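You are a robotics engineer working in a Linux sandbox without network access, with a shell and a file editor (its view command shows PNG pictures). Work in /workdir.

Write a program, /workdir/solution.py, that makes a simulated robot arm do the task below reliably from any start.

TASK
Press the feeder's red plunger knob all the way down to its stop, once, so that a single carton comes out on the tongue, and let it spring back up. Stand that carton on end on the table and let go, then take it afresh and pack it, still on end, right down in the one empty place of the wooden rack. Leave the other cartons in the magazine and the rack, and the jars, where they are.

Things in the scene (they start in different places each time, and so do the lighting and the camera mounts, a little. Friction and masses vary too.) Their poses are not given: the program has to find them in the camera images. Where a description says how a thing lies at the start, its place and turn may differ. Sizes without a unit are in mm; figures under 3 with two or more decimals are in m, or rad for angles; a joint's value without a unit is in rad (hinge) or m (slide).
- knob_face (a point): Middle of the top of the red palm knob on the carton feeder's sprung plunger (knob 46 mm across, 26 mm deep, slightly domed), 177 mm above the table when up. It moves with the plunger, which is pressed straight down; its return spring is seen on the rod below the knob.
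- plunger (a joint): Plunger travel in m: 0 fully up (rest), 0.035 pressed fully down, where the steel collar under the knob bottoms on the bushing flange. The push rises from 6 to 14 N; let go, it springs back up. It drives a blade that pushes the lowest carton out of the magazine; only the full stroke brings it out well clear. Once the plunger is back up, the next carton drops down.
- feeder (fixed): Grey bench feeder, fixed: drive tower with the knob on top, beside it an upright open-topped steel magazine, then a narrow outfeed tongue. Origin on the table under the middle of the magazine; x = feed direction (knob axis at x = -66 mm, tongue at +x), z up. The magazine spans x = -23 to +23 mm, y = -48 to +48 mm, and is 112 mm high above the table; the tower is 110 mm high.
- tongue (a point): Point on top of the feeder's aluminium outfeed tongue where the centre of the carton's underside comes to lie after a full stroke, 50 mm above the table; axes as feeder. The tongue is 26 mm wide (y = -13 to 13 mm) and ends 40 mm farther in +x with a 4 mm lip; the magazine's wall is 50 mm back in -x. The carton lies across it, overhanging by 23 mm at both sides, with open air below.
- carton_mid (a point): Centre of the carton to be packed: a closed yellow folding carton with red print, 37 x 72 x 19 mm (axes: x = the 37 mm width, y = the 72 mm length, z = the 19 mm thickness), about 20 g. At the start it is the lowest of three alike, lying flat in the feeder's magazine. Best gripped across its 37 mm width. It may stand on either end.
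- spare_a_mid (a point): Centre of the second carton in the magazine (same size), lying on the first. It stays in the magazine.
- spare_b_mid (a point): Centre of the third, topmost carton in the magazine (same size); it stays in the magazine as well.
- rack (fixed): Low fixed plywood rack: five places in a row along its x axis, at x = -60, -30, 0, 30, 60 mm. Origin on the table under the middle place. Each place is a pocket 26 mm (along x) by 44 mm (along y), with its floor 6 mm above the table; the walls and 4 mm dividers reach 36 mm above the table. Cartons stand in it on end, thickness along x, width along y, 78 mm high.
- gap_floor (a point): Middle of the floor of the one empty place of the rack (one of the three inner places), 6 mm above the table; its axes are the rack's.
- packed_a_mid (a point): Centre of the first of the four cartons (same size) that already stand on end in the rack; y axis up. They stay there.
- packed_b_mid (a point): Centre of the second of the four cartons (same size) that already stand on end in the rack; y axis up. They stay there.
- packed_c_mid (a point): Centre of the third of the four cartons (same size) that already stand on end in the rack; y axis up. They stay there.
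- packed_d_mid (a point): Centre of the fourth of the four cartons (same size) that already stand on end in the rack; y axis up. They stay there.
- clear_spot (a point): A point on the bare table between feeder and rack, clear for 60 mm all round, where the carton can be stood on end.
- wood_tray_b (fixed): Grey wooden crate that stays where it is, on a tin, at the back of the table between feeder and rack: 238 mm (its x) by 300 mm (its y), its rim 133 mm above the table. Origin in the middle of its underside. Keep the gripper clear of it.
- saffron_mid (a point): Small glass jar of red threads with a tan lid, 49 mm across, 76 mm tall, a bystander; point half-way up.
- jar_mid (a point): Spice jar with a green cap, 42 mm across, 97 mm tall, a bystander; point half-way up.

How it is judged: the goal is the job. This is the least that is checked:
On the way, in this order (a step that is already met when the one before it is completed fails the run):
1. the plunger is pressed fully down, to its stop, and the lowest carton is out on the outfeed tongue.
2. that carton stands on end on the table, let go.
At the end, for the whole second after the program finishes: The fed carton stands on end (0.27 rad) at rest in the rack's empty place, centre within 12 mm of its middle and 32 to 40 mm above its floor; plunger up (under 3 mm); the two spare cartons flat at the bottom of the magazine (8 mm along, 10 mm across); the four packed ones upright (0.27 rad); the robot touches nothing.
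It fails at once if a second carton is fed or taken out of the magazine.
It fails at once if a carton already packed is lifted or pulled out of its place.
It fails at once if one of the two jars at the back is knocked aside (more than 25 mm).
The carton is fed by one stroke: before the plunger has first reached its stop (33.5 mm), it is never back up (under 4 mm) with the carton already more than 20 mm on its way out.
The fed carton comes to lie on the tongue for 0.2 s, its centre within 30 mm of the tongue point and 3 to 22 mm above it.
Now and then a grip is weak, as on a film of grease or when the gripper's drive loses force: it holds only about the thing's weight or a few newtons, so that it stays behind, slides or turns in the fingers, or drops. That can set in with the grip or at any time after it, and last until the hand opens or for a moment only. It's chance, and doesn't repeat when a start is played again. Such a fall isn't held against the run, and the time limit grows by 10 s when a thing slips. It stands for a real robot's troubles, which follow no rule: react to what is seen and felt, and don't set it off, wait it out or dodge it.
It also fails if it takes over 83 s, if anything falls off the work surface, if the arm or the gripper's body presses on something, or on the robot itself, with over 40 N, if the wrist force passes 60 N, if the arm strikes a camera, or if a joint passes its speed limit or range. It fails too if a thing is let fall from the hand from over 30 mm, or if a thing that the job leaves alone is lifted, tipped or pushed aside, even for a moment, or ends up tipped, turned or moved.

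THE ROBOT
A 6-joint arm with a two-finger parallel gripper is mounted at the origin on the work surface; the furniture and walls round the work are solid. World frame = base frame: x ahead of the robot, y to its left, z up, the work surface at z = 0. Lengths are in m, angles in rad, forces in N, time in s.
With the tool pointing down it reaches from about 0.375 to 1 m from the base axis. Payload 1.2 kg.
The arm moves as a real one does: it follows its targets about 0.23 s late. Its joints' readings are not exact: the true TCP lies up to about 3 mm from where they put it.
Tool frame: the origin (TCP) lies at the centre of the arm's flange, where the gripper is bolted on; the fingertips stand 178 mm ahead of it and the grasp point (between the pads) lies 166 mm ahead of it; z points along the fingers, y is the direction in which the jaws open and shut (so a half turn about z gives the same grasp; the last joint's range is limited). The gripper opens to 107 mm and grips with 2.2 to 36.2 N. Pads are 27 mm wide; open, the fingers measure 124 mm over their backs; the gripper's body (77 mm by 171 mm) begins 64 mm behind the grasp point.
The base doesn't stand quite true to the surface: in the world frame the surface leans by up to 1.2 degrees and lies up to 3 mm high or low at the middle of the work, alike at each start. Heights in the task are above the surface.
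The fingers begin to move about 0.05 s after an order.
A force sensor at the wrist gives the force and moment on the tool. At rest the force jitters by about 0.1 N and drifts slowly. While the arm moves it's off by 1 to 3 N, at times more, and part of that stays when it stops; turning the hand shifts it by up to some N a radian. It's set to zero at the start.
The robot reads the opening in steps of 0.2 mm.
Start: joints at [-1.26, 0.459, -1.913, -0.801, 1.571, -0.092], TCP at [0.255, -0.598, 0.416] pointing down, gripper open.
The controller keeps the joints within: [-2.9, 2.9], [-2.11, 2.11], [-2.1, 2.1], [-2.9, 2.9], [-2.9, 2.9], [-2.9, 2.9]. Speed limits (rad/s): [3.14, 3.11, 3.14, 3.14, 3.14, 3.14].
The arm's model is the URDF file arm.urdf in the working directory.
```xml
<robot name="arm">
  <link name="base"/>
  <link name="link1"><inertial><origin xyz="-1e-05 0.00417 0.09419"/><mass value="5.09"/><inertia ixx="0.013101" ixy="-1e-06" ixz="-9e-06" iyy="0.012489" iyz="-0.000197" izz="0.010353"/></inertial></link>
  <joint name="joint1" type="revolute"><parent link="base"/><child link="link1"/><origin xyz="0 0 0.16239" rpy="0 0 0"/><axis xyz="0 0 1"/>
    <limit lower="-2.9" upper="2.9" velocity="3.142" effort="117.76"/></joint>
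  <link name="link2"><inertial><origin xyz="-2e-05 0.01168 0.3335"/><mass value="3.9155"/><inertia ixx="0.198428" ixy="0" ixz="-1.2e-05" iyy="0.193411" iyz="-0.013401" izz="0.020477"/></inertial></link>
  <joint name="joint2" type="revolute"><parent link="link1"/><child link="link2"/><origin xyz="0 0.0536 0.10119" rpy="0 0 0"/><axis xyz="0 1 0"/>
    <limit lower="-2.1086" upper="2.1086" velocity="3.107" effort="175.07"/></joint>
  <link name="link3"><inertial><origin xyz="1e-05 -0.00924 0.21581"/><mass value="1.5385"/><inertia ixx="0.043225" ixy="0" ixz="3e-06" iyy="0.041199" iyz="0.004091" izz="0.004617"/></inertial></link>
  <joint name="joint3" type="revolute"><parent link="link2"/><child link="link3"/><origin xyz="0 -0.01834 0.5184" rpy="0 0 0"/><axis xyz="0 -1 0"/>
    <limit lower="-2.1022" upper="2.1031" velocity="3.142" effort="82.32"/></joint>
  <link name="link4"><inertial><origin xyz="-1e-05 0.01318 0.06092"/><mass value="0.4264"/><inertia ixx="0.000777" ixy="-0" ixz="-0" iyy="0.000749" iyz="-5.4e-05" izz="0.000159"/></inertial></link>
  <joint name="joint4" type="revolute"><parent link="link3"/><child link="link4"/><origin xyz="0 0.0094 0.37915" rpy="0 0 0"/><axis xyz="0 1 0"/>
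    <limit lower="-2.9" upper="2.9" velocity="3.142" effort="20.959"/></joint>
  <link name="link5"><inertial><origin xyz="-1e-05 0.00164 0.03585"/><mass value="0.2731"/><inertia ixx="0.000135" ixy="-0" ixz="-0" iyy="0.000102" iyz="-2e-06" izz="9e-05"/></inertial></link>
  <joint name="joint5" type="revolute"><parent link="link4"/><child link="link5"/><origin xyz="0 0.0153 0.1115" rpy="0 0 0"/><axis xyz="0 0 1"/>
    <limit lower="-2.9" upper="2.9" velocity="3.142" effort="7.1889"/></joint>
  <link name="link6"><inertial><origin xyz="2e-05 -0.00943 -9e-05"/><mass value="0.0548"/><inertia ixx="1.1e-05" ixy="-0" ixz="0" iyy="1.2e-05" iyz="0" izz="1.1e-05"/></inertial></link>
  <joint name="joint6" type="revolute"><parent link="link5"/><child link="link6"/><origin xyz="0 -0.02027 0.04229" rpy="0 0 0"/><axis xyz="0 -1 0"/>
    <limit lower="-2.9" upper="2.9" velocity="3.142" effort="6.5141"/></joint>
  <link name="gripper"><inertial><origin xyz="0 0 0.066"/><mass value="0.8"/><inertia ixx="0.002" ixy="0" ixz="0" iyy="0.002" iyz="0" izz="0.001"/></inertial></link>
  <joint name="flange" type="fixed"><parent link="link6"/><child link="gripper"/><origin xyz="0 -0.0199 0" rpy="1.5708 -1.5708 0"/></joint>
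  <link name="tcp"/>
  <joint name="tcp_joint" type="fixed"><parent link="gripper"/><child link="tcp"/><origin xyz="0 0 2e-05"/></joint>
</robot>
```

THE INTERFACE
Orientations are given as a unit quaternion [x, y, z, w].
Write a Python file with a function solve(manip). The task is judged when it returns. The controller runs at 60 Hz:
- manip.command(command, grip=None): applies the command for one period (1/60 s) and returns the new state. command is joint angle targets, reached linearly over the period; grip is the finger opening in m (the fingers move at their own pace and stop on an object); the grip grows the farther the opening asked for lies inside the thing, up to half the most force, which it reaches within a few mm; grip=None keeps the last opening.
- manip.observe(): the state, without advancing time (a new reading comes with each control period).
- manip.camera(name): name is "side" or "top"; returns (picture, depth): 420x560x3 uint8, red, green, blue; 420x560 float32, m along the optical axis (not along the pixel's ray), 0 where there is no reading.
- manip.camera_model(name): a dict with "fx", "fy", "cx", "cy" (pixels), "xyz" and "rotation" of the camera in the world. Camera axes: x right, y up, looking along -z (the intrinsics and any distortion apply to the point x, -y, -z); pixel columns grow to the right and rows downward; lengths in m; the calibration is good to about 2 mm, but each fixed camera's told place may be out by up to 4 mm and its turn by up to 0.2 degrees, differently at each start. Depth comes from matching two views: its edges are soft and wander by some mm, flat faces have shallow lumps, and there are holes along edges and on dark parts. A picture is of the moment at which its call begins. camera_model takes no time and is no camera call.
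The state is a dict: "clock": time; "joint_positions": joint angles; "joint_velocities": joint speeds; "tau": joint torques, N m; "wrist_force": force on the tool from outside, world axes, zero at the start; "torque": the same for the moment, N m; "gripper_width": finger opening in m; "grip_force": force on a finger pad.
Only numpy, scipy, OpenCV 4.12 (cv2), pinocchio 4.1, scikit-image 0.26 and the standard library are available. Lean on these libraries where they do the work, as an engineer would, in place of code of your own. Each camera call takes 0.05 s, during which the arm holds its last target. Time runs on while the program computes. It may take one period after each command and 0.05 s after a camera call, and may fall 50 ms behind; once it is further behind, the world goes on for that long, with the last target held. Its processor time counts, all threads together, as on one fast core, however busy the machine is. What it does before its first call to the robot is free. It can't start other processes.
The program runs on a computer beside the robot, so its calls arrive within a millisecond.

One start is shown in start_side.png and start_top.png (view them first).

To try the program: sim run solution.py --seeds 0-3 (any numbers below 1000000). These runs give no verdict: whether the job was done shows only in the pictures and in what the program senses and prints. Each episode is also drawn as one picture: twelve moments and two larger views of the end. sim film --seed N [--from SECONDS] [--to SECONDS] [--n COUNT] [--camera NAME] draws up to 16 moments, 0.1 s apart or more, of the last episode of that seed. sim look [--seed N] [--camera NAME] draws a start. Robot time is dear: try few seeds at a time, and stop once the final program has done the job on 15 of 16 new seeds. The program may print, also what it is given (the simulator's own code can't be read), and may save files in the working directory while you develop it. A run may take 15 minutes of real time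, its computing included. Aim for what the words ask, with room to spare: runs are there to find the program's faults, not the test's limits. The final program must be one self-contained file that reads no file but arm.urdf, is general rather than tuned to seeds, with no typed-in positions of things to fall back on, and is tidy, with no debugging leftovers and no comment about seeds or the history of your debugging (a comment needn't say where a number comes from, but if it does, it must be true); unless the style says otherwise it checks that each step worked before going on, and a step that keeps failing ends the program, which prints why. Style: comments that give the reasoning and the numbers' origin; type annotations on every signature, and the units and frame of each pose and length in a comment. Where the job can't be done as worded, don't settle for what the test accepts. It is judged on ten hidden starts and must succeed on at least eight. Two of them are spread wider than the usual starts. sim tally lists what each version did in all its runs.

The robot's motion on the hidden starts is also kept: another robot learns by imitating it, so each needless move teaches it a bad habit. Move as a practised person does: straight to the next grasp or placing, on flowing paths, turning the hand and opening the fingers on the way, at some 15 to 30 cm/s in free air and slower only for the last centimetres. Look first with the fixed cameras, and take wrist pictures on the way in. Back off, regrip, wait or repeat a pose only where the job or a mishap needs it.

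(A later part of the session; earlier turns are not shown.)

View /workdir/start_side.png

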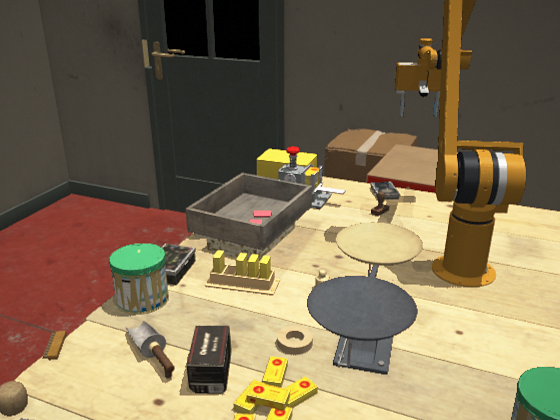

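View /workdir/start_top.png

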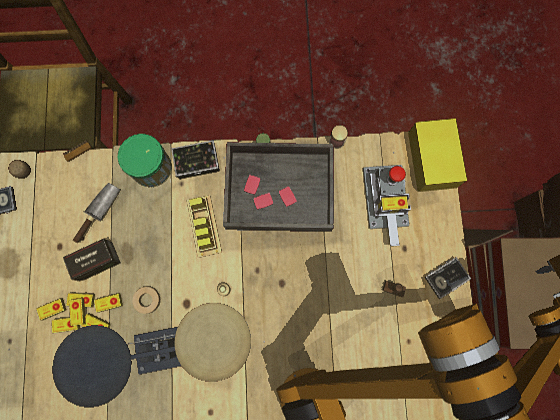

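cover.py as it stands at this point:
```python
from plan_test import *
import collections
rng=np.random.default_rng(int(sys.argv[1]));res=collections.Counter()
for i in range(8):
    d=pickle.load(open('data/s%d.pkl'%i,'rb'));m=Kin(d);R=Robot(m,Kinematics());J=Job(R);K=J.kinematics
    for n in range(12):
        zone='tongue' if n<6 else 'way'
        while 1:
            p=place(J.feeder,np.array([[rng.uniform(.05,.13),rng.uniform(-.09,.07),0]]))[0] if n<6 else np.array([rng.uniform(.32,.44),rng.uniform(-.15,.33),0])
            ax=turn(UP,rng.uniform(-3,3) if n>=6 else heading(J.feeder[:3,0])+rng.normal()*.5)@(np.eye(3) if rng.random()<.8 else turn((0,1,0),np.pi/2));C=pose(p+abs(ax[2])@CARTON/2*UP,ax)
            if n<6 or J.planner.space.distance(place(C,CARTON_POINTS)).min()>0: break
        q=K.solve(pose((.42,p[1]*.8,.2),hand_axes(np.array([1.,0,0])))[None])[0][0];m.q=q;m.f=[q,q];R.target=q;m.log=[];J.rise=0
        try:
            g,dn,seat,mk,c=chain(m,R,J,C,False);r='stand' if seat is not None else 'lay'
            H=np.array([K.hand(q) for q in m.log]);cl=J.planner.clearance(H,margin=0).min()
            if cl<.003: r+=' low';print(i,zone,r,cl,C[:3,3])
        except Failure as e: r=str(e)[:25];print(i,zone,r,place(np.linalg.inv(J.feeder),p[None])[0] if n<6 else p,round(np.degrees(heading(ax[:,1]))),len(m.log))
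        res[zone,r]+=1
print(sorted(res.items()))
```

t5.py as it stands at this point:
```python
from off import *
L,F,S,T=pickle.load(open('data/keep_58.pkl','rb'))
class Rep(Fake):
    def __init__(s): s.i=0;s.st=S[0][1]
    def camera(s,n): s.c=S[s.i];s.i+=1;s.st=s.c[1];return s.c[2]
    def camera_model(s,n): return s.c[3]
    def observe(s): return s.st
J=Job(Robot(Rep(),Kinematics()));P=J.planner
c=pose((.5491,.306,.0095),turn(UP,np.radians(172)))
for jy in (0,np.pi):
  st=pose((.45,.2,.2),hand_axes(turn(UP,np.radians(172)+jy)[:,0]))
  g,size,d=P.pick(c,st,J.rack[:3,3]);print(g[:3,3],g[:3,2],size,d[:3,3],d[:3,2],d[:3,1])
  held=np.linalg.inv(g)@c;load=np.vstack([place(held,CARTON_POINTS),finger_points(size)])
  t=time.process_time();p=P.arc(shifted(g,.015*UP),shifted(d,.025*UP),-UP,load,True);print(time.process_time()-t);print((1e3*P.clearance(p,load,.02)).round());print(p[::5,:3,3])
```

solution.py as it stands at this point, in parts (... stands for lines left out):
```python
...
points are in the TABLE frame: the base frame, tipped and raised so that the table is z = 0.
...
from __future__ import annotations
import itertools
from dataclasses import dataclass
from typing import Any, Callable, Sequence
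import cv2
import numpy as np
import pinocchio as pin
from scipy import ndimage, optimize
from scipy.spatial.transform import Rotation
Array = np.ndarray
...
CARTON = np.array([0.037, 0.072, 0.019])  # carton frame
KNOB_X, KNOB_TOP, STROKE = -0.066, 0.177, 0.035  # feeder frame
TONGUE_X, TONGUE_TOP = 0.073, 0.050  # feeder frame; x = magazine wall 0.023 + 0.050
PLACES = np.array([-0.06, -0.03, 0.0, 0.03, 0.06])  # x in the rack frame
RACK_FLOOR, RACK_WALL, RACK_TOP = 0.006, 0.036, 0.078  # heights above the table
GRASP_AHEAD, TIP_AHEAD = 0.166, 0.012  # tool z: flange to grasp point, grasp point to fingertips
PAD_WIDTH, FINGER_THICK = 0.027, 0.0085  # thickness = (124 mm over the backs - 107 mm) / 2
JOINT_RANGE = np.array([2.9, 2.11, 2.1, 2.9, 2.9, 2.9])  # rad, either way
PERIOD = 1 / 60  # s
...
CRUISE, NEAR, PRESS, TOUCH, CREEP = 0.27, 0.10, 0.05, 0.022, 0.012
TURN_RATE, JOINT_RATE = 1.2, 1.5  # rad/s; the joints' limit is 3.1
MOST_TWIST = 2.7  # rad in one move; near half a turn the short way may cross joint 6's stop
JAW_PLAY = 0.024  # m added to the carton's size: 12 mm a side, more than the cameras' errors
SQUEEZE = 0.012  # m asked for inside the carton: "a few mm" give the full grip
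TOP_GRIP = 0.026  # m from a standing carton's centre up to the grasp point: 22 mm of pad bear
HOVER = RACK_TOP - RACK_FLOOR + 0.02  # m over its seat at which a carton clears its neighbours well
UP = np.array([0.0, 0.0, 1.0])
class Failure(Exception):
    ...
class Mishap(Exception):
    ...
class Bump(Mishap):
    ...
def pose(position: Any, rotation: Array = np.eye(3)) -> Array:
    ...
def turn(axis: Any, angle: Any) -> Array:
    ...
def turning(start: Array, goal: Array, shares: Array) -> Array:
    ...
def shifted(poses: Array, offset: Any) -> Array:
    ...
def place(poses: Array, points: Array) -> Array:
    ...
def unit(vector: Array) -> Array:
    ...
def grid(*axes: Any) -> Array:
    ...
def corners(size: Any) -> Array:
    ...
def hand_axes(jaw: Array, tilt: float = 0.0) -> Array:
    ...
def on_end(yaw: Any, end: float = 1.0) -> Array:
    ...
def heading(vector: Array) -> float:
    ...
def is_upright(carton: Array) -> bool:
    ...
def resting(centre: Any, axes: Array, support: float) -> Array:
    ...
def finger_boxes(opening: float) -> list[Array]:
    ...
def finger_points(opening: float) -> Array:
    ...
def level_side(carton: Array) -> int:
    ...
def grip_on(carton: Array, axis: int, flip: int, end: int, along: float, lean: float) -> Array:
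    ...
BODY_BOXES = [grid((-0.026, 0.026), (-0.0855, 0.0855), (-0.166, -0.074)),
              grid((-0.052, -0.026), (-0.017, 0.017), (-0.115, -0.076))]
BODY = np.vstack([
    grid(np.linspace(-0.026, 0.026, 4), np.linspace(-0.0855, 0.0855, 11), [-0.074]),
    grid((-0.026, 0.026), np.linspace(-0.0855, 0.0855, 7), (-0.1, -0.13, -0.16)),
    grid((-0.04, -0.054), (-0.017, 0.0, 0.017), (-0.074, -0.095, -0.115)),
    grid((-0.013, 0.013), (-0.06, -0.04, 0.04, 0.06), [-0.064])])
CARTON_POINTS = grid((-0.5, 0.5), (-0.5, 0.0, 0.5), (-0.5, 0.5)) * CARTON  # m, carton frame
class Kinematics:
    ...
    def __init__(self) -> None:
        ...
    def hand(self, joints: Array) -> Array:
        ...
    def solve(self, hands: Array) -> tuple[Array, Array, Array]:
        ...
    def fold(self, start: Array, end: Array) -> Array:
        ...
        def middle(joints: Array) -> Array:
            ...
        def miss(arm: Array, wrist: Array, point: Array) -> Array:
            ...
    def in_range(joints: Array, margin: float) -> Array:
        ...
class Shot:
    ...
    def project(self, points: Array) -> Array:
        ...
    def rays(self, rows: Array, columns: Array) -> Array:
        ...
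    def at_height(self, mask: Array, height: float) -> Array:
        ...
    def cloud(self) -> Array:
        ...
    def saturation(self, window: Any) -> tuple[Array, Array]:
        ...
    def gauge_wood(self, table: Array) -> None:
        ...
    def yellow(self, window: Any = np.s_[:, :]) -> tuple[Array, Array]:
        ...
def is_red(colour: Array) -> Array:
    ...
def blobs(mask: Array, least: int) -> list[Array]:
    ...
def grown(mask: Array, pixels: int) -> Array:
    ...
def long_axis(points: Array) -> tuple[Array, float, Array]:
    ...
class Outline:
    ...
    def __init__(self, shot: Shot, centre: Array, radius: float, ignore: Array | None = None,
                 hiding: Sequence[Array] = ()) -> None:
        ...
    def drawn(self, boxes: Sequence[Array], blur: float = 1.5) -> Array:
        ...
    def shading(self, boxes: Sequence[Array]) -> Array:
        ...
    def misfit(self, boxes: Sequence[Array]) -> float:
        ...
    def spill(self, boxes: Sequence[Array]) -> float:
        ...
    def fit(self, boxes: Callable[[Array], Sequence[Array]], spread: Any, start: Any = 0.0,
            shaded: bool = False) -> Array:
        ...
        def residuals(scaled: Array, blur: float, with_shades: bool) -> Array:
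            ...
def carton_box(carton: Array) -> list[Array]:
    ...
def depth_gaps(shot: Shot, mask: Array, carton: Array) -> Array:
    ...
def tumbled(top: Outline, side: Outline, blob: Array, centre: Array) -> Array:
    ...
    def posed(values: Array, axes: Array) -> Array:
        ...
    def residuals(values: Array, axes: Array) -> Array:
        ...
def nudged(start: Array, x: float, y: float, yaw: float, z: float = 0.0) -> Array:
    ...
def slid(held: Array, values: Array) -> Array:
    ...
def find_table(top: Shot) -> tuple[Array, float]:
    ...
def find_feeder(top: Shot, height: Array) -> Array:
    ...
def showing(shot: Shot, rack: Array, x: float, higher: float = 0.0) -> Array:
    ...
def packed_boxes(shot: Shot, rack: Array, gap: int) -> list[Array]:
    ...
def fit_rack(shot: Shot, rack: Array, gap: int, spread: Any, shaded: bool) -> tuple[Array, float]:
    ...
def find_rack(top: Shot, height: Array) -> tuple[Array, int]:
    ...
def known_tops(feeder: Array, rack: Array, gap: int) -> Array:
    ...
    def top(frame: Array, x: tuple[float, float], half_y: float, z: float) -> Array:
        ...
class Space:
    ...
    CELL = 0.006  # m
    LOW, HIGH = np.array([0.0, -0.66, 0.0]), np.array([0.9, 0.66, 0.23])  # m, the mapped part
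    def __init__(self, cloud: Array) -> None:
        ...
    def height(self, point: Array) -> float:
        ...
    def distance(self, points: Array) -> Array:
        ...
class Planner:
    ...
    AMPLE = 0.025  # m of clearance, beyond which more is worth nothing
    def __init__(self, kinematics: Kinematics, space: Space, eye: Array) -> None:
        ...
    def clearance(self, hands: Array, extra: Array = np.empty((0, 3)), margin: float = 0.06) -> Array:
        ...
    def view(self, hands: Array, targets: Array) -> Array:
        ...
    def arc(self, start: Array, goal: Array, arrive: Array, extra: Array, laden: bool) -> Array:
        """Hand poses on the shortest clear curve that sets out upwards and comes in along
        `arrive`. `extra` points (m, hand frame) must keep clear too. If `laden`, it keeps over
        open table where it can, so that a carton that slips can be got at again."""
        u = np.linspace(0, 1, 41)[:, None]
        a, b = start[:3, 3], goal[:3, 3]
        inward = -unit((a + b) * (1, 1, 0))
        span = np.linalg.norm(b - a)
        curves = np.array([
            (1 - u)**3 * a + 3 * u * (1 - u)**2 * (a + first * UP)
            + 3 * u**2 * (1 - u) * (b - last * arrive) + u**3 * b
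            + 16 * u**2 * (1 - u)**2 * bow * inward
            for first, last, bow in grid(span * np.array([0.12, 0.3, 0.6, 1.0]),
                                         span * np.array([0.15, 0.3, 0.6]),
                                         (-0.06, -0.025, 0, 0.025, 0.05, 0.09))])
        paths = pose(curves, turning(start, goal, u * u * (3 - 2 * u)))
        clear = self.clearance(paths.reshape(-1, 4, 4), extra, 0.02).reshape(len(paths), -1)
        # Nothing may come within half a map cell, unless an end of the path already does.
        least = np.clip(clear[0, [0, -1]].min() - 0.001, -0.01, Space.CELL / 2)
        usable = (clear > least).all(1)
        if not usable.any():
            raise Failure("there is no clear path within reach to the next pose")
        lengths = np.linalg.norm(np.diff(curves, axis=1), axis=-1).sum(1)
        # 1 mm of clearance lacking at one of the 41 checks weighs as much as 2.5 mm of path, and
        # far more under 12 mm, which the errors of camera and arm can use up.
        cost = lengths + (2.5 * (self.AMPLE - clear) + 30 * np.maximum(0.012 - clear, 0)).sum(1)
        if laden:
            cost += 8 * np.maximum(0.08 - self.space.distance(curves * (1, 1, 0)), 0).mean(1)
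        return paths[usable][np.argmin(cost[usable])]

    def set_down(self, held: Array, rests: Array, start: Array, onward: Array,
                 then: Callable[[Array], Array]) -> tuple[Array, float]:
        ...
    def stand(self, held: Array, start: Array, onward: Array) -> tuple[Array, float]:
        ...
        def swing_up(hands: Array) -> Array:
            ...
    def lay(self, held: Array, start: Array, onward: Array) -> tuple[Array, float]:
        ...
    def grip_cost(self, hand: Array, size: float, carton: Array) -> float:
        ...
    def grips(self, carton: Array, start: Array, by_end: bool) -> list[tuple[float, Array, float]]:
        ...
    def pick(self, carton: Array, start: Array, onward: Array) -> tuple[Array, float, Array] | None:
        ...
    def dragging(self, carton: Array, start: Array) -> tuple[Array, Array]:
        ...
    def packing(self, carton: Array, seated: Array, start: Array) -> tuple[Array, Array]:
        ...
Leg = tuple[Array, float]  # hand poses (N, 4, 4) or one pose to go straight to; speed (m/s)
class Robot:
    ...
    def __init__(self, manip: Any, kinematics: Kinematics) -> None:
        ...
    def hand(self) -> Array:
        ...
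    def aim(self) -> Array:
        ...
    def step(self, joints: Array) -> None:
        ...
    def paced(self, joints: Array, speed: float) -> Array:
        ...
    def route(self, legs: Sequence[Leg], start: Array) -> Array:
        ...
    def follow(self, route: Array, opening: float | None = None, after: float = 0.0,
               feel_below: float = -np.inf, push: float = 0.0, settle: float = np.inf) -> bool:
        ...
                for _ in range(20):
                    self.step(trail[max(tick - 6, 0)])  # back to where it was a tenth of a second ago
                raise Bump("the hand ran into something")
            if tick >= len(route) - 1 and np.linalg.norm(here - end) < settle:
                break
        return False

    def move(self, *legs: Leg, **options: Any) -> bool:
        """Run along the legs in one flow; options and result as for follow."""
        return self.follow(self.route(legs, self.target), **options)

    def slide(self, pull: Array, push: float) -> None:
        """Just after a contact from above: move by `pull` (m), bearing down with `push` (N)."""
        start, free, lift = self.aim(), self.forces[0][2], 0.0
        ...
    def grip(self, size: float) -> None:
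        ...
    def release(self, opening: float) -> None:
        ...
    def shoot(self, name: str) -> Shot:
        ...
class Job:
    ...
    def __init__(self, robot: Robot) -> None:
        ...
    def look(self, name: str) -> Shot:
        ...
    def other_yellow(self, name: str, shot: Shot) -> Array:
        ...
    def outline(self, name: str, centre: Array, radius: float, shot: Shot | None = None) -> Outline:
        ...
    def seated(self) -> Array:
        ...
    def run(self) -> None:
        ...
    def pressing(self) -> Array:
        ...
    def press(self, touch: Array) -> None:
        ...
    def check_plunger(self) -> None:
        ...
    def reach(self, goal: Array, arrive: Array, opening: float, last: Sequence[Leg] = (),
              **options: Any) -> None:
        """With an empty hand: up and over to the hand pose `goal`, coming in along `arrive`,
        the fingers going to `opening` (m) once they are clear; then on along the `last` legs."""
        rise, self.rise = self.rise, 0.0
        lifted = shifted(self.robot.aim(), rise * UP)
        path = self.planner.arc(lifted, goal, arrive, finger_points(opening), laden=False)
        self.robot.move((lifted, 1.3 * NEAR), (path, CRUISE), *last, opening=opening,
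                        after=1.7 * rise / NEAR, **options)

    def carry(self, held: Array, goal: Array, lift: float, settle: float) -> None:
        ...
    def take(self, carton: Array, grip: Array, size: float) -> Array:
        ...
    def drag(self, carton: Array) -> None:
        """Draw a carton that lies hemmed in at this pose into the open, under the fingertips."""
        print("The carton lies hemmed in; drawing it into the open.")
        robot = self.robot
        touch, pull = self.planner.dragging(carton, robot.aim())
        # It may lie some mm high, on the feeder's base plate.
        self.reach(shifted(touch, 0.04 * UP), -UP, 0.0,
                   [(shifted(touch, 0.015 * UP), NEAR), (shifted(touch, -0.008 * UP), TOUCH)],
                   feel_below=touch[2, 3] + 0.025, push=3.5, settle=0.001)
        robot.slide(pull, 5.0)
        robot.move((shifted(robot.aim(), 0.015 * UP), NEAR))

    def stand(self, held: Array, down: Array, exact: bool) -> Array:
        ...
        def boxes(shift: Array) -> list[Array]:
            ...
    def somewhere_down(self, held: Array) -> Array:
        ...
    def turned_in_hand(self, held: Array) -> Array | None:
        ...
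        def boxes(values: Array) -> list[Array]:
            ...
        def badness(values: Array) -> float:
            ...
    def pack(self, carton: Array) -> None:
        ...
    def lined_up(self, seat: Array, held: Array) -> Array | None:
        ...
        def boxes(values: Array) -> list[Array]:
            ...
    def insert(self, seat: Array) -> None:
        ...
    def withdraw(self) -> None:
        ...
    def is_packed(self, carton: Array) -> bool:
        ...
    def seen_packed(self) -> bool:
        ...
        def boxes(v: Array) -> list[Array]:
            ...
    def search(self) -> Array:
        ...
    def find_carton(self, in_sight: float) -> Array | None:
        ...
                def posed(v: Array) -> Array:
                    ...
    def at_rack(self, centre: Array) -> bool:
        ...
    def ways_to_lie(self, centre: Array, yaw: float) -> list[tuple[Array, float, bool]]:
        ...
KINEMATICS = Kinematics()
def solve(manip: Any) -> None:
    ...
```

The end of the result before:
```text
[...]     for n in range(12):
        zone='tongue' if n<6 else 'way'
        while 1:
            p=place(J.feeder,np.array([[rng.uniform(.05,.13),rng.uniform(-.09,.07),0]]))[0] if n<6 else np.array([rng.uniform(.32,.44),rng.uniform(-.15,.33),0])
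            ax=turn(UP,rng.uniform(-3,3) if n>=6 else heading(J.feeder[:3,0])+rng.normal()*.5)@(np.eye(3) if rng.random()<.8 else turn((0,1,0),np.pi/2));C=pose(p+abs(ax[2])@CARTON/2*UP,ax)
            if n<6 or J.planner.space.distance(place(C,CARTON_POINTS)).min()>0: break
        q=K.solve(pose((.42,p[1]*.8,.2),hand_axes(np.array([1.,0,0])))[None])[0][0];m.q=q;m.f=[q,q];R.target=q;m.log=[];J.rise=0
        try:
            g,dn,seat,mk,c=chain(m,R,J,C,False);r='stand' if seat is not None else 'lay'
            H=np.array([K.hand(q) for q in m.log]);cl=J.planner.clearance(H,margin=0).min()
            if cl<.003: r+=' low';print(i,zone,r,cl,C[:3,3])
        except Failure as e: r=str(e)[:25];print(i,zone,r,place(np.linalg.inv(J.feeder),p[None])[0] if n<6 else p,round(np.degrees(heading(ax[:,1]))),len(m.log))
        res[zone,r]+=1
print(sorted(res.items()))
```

```bash
cd /workdir && export OMP_NUM_THREADS=1; python - <<'E'
s=open('solution.py').read()
def r(a,b):
    global s
    assert s.count(a)==1,a
    s=s.replace(a,b)
r("within half a map cell, unless","within 4 mm, unless")
r("-0.01, Space.CELL / 2)","-0.01, 0.004)")
r("""              **options: Any) -> None:
        \"\"\"With an empty""","""              **options: Any) -> bool:
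        \"\"\"With an empty""")
r("then on along the `last` legs.\"\"\"","then on along the `last` legs.\n        Options and result as for Robot.follow.\"\"\"")
r("""        self.robot.move((lifted, 1.3 * NEAR), (path, CRUISE), *last, opening=opening,
                        after""","""        return self.robot.move((lifted, 1.3 * NEAR), (path, CRUISE), *last, opening=opening,
                               after""")
r("""        self.reach(shifted(touch, 0.04 * UP), -UP, 0.0,
                   [(shifted(touch, 0.015 * UP), NEAR), (shifted(touch, -0.008 * UP), TOUCH)],
                   feel_below=touch[2, 3] + 0.025, push=3.5, settle=0.001)
""","""        if not self.reach(shifted(touch, 0.04 * UP), -UP, 0.0,
                          [(shifted(touch, 0.015 * UP), NEAR), (shifted(touch, -0.008 * UP), TOUCH)],
                          feel_below=touch[2, 3] + 0.025, push=3.5, settle=0.001):
            raise Mishap("the carton was not felt under the fingertips")
""")
open('solution.py','w').write(s)
E
python cover.py 1 > p1.txt & python cover.py 2 > p2.txt & python plan_test.py 6 >p3.txt & python plan_test.py 7 > p4.txt & wait; cat p1.txt p2.txt; grep -c . p3.txt p4.txt; grep FAIL p3.txt p4.txt
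```

```text
0 tongue the carton lies where the [ 0.075 -0.022  0.   ] -122 0
0 tongue the carton lies where the [ 0.094 -0.086  0.   ] -106 0
0 tongue drag [0.076 0.036 0.   ] -120 0
0 tongue the carton lies where the [ 0.061 -0.026  0.   ] -129 0
0 tongue drag [ 0.11  -0.045  0.   ] -69 0
0 way no grip reaches both the  [0.435 0.198 0.   ] 104 310
1 tongue the carton lies where the [0.062 0.041 0.   ] -51 0
1 tongue drag [ 0.117 -0.045  0.   ] -90 0
1 way drag [0.398 0.057 0.   ] -144 0
1 way the carton lies where the [0.417 0.014 0.   ] 105 0
2 tongue the carton lies where the [0.071 0.032 0.   ] -79 0
2 tongue drag [ 0.08  -0.023  0.   ] -90 0
2 tongue drag [0.097 0.044 0.   ] -148 0
2 tongue the carton lies where the [ 0.086 -0.031  0.   ] -133 0
2 tongue the carton lies where the [ 0.073 -0.04   0.   ] -118 0
3 tongue drag [ 0.065 -0.027  0.   ] -42 0
3 tongue the carton lies where the [ 0.051 -0.011  0.   ] -65 0
4 tongue drag [ 0.113 -0.05   0.   ] -141 0
4 tongue drag [0.093 0.034 0.   ] -90 0
4 tongue the carton lies where the [ 0.053 -0.06   0.   ] -108 0
4 tongue drag [0.062 0.025 0.   ] -114 0
5 tongue the carton lies where the [ 0.052 -0.077  0.   ] -78 0
5 tongue drag [ 0.11  -0.036  0.   ] -97 0
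6 tongue drag [ 0.1  -0.05  0.  ] -76 0
6 tongue drag [ 0.067 -0.068  0.   ] -125 0
6 tongue the carton lies where the [ 0.055 -0.077  0.   ] -91 0
7 tongue the carton lies where the [ 0.066 -0.033  0.   ] -87 0
7 tongue the carton lies where the [ 0.066 -0.014  0.   ] -96 0
7 way drag [ 0.394 -0.132  0.   ] -50 0
[(('tongue', 'drag'), 12), (('tongue', 'lay'), 7), (('tongue', 'stand'), 16), (('tongue', 'the carton lies where the'), 13), (('way', 'drag'), 2), (('way', 'lay'), 25), (('way', 'no grip reaches both the '), 1), (('way', 'stand'), 19), (('way', 'the carton lies where the'), 1)]
0 tongue the carton lies where the [ 0.071 -0.042  0.   ] -118 0
0 tongue the carton lies where the [0.072 0.015 0.   ] -78 0
0 tongue the carton lies where the [ 0.078 -0.008  0.   ] -97 0
1 tongue drag [ 0.064 -0.061  0.   ] -82 0
2 tongue drag [0.103 0.055 0.   ] -160 0
2 tongue drag [0.054 0.066 0.   ] -56 0
2 tongue the carton lies where the [0.07  0.009 0.   ] -105 0
2 tongue drag [0.114 0.042 0.   ] -123 0
2 way there is no clear path wi [0.369 0.318 0.   ] 126 115
4 tongue the carton lies where the [ 0.109 -0.048  0.   ] -102 0
4 tongue drag [ 0.127 -0.063  0.   ] -96 0
4 tongue the carton lies where the [0.07  0.006 0.   ] -159 0
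4 tongue the carton lies where the [ 0.055 -0.063  0.   ] -156 0
5 tongue drag [ 0.092 -0.049  0.   ] -54 0
5 tongue the carton lies where the [ 0.058 -0.016  0.   ] -83 0
6 tongue drag [0.079 0.052 0.   ] -65 0
6 tongue drag [ 0.108 -0.073  0.   ] -63 0
6 tongue the carton lies where the [0.06  0.007 0.   ] -91 0
7 tongue the carton lies where the [ 0.066 -0.003  0.   ] -124 0
7 way drag [0.419 0.208 0.   ] 70 0
[(('tongue', 'drag'), 8), (('tongue', 'lay'), 14), (('tongue', 'stand'), 16), (('tongue', 'the carton lies where the'), 10), (('way', 'drag'), 1), (('way', 'lay'), 29), (('way', 'stand'), 17), (('way', 'there is no clear path wi'), 1)]
p3.txt:40
p4.txt:40
```

```bash
cd /workdir && export OMP_NUM_THREADS=1; sed -i 's/span \* np.array(\[0.12, 0.3, 0.6, 1.0\]),/(0.12 * span, 0.3 * span, 0.6 * span, max(span, 0.25)),/' solution.py; python cover.py 2 | grep -v tongue\ ; python t5.py | grep -v '^ \['|head -4; sed -i "s/^sc=.*/sc={'5360':('drop',2,2.4),'2329':('drop',2,2.7),'6415':('drop',2,2.5)}.get(key,('none',))/" hook.py; sim run dev.py --seeds 2,4,5
```

```text
7 way drag [0.419 0.208 0.   ] 70 0
[(('tongue', 'drag'), 8), (('tongue', 'lay'), 14), (('tongue', 'stand'), 16), (('tongue', 'the carton lies where the'), 10), (('way', 'drag'), 1), (('way', 'lay'), 29), (('way', 'stand'), 18)]
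[0.546 0.281 0.016] [ 0.  0. -1.] 0.037 [0.362 0.125 0.016] [ 0.  0. -1.] [-0.99   0.139  0.   ]
0.025991784000000018
[14. 15. 19. 19. 22. 25. 25. 25. 25. 25. 25. 25. 25. 25. 25. 25. 25. 25. 25. 25. 25. 25. 25. 25. 25. 25. 25. 25. 25. 25. 25. 25. 25. 25. 25. 25. 25. 25. 24.
 22. 19.]
seed 2: ran (40.47 s, 0.92 s of it while the program computed)
  peaks (forces smoothed over 0.04 s; joint_speed as a share of its limit): {'wrist_N': 24.09, 'joint_speed': 0.47}
  printed:
    SCENARIO ('drop', 2, 2.4)
     6.5 guarded True [ 509.3 -246.4  154.7] over 14.7
     11.3 fit turned_in_hand [ 2.  -0.  -1.3 -0.1] mf 0.08 n 43 sp 2
     12.4 guarded True [334.9 -55.4  58.1] over 12.1
     12.7 fit <genexpr> [0. 2.] mf 0.05 n 72 sp 2
     12.7 fit <genexpr> [1.6 2. ] mf 0.08 n 95 sp 5
    At 16.9 s the carton slipped out of the fingers.
     17.2 fit seen_packed [ 16.1 -20.7 -24.4] mf 0.49 n 135 sp 43
     17.3 found (array([0.5847, 0.3198, 0.0095]), array([ 0., -0.,  1.]), 'yaw 102')
     22.3 fit turned_in_hand [0. 0. 0. 0.] mf 1.00 n 0 sp 0
     23.3 guarded True [410.  450.   19.9] over 2.8
    At 23.5 s the carton had to be laid down for a better grip.
     24.7 found None
     25.8 found (array([0.4104, 0.4502, 0.0095]), array([ 0., -0.,  1.]), 'yaw 101')
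     31.3 fit turned_in_hand [-0.9  0.5  0.   0. ] mf 0.05 n 128 sp 3
     32.4 guarded True [390.8 439.5  57.9] over 11.9
     32.7 fit <genexpr> [-0.3  0.8] mf 0.06 n 143 sp 4
     32.7 fit <genexpr> [-0.2  0.9] mf 0.10 n 159 sp 5
     36.1 fit <genexpr> [-0.4 -0.1 -1.1 -0.1] mf 0.11 n 144 sp 8
     38.1 guarded True [535.  388.2  68.4] over 6.5
     39.1 fit seen_packed [ 0.1 -0.1 -0.9] mf 0.09 n 219 sp 13
    Done: the carton stands in the rack's empty place.
    key 5360
seed 4: ran (19.08 s, 0.45 s of it while the program computed)
  peaks (forces smoothed over 0.04 s; joint_speed as a share of its limit): {'wrist_N': 23.88, 'joint_speed': 0.38}
  printed:
    SCENARIO ('drop', 2, 2.7)
     6.6 guarded True [ 595.3 -196.8  154.4] over 14.1
     11.6 fit turned_in_hand [ 2.7  0.  -1.5 -0.1] mf 1.00 n 21 sp 2
     12.6 guarded True [320.6 -85.6  59.1] over 13.1
     12.9 fit <genexpr> [-6.8  3.1] mf 0.09 n 70 sp 4
     12.9 fit <genexpr> [-4.9  2.9] mf 0.10 n 96 sp 6
     17.1 fit <genexpr> [ 1.5 -0.3 -3.9 -0.1] mf 0.19 n 100 sp 5
    At 17.4 s the carton slipped out of the fingers.
     17.8 fit seen_packed [-0.2 -2.1 -1.4] mf 0.14 n 167 sp 8
    Done: the carton stands in the rack's empty place.
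    key 2329
seed 5: ran (18.97 s, 0.53 s of it while the program computed)
  peaks (forces smoothed over 0.04 s; joint_speed as a share of its limit): {'wrist_N': 23.82, 'joint_speed': 0.39}
  printed:
    SCENARIO ('drop', 2, 2.5)
     6.5 guarded True [ 515.4 -214.   154.8] over 14.8
     11.4 fit turned_in_hand [ 1.5  0.  -1.  -0.1] mf 0.15 n 44 sp 4
     12.6 guarded True [335.  -55.4  57.5] over 11.5
     12.8 fit <genexpr> [0.1 2. ] mf 0.07 n 66 sp 3
     12.8 fit <genexpr> [-2.   1.6] mf 0.15 n 95 sp 6
     17.1 fit <genexpr> [-13.6  -1.3 -39.5  -0. ] mf 1.00 n 82 sp 82
    At 17.3 s the carton slipped out of the fingers.
     17.6 fit seen_packed [-1.1 -1.9 -1. ] mf 0.06 n 152 sp 4
    Done: the carton stands in the rack's empty place.
    key 6415
seed 2 drawn, picture: /workdir/pics/film_63_2.png
seed 4 drawn, picture: /workdir/pics/film_63_4.png
seed 5 drawn, picture: /workdir/pics/film_63_5.png
3 run
```

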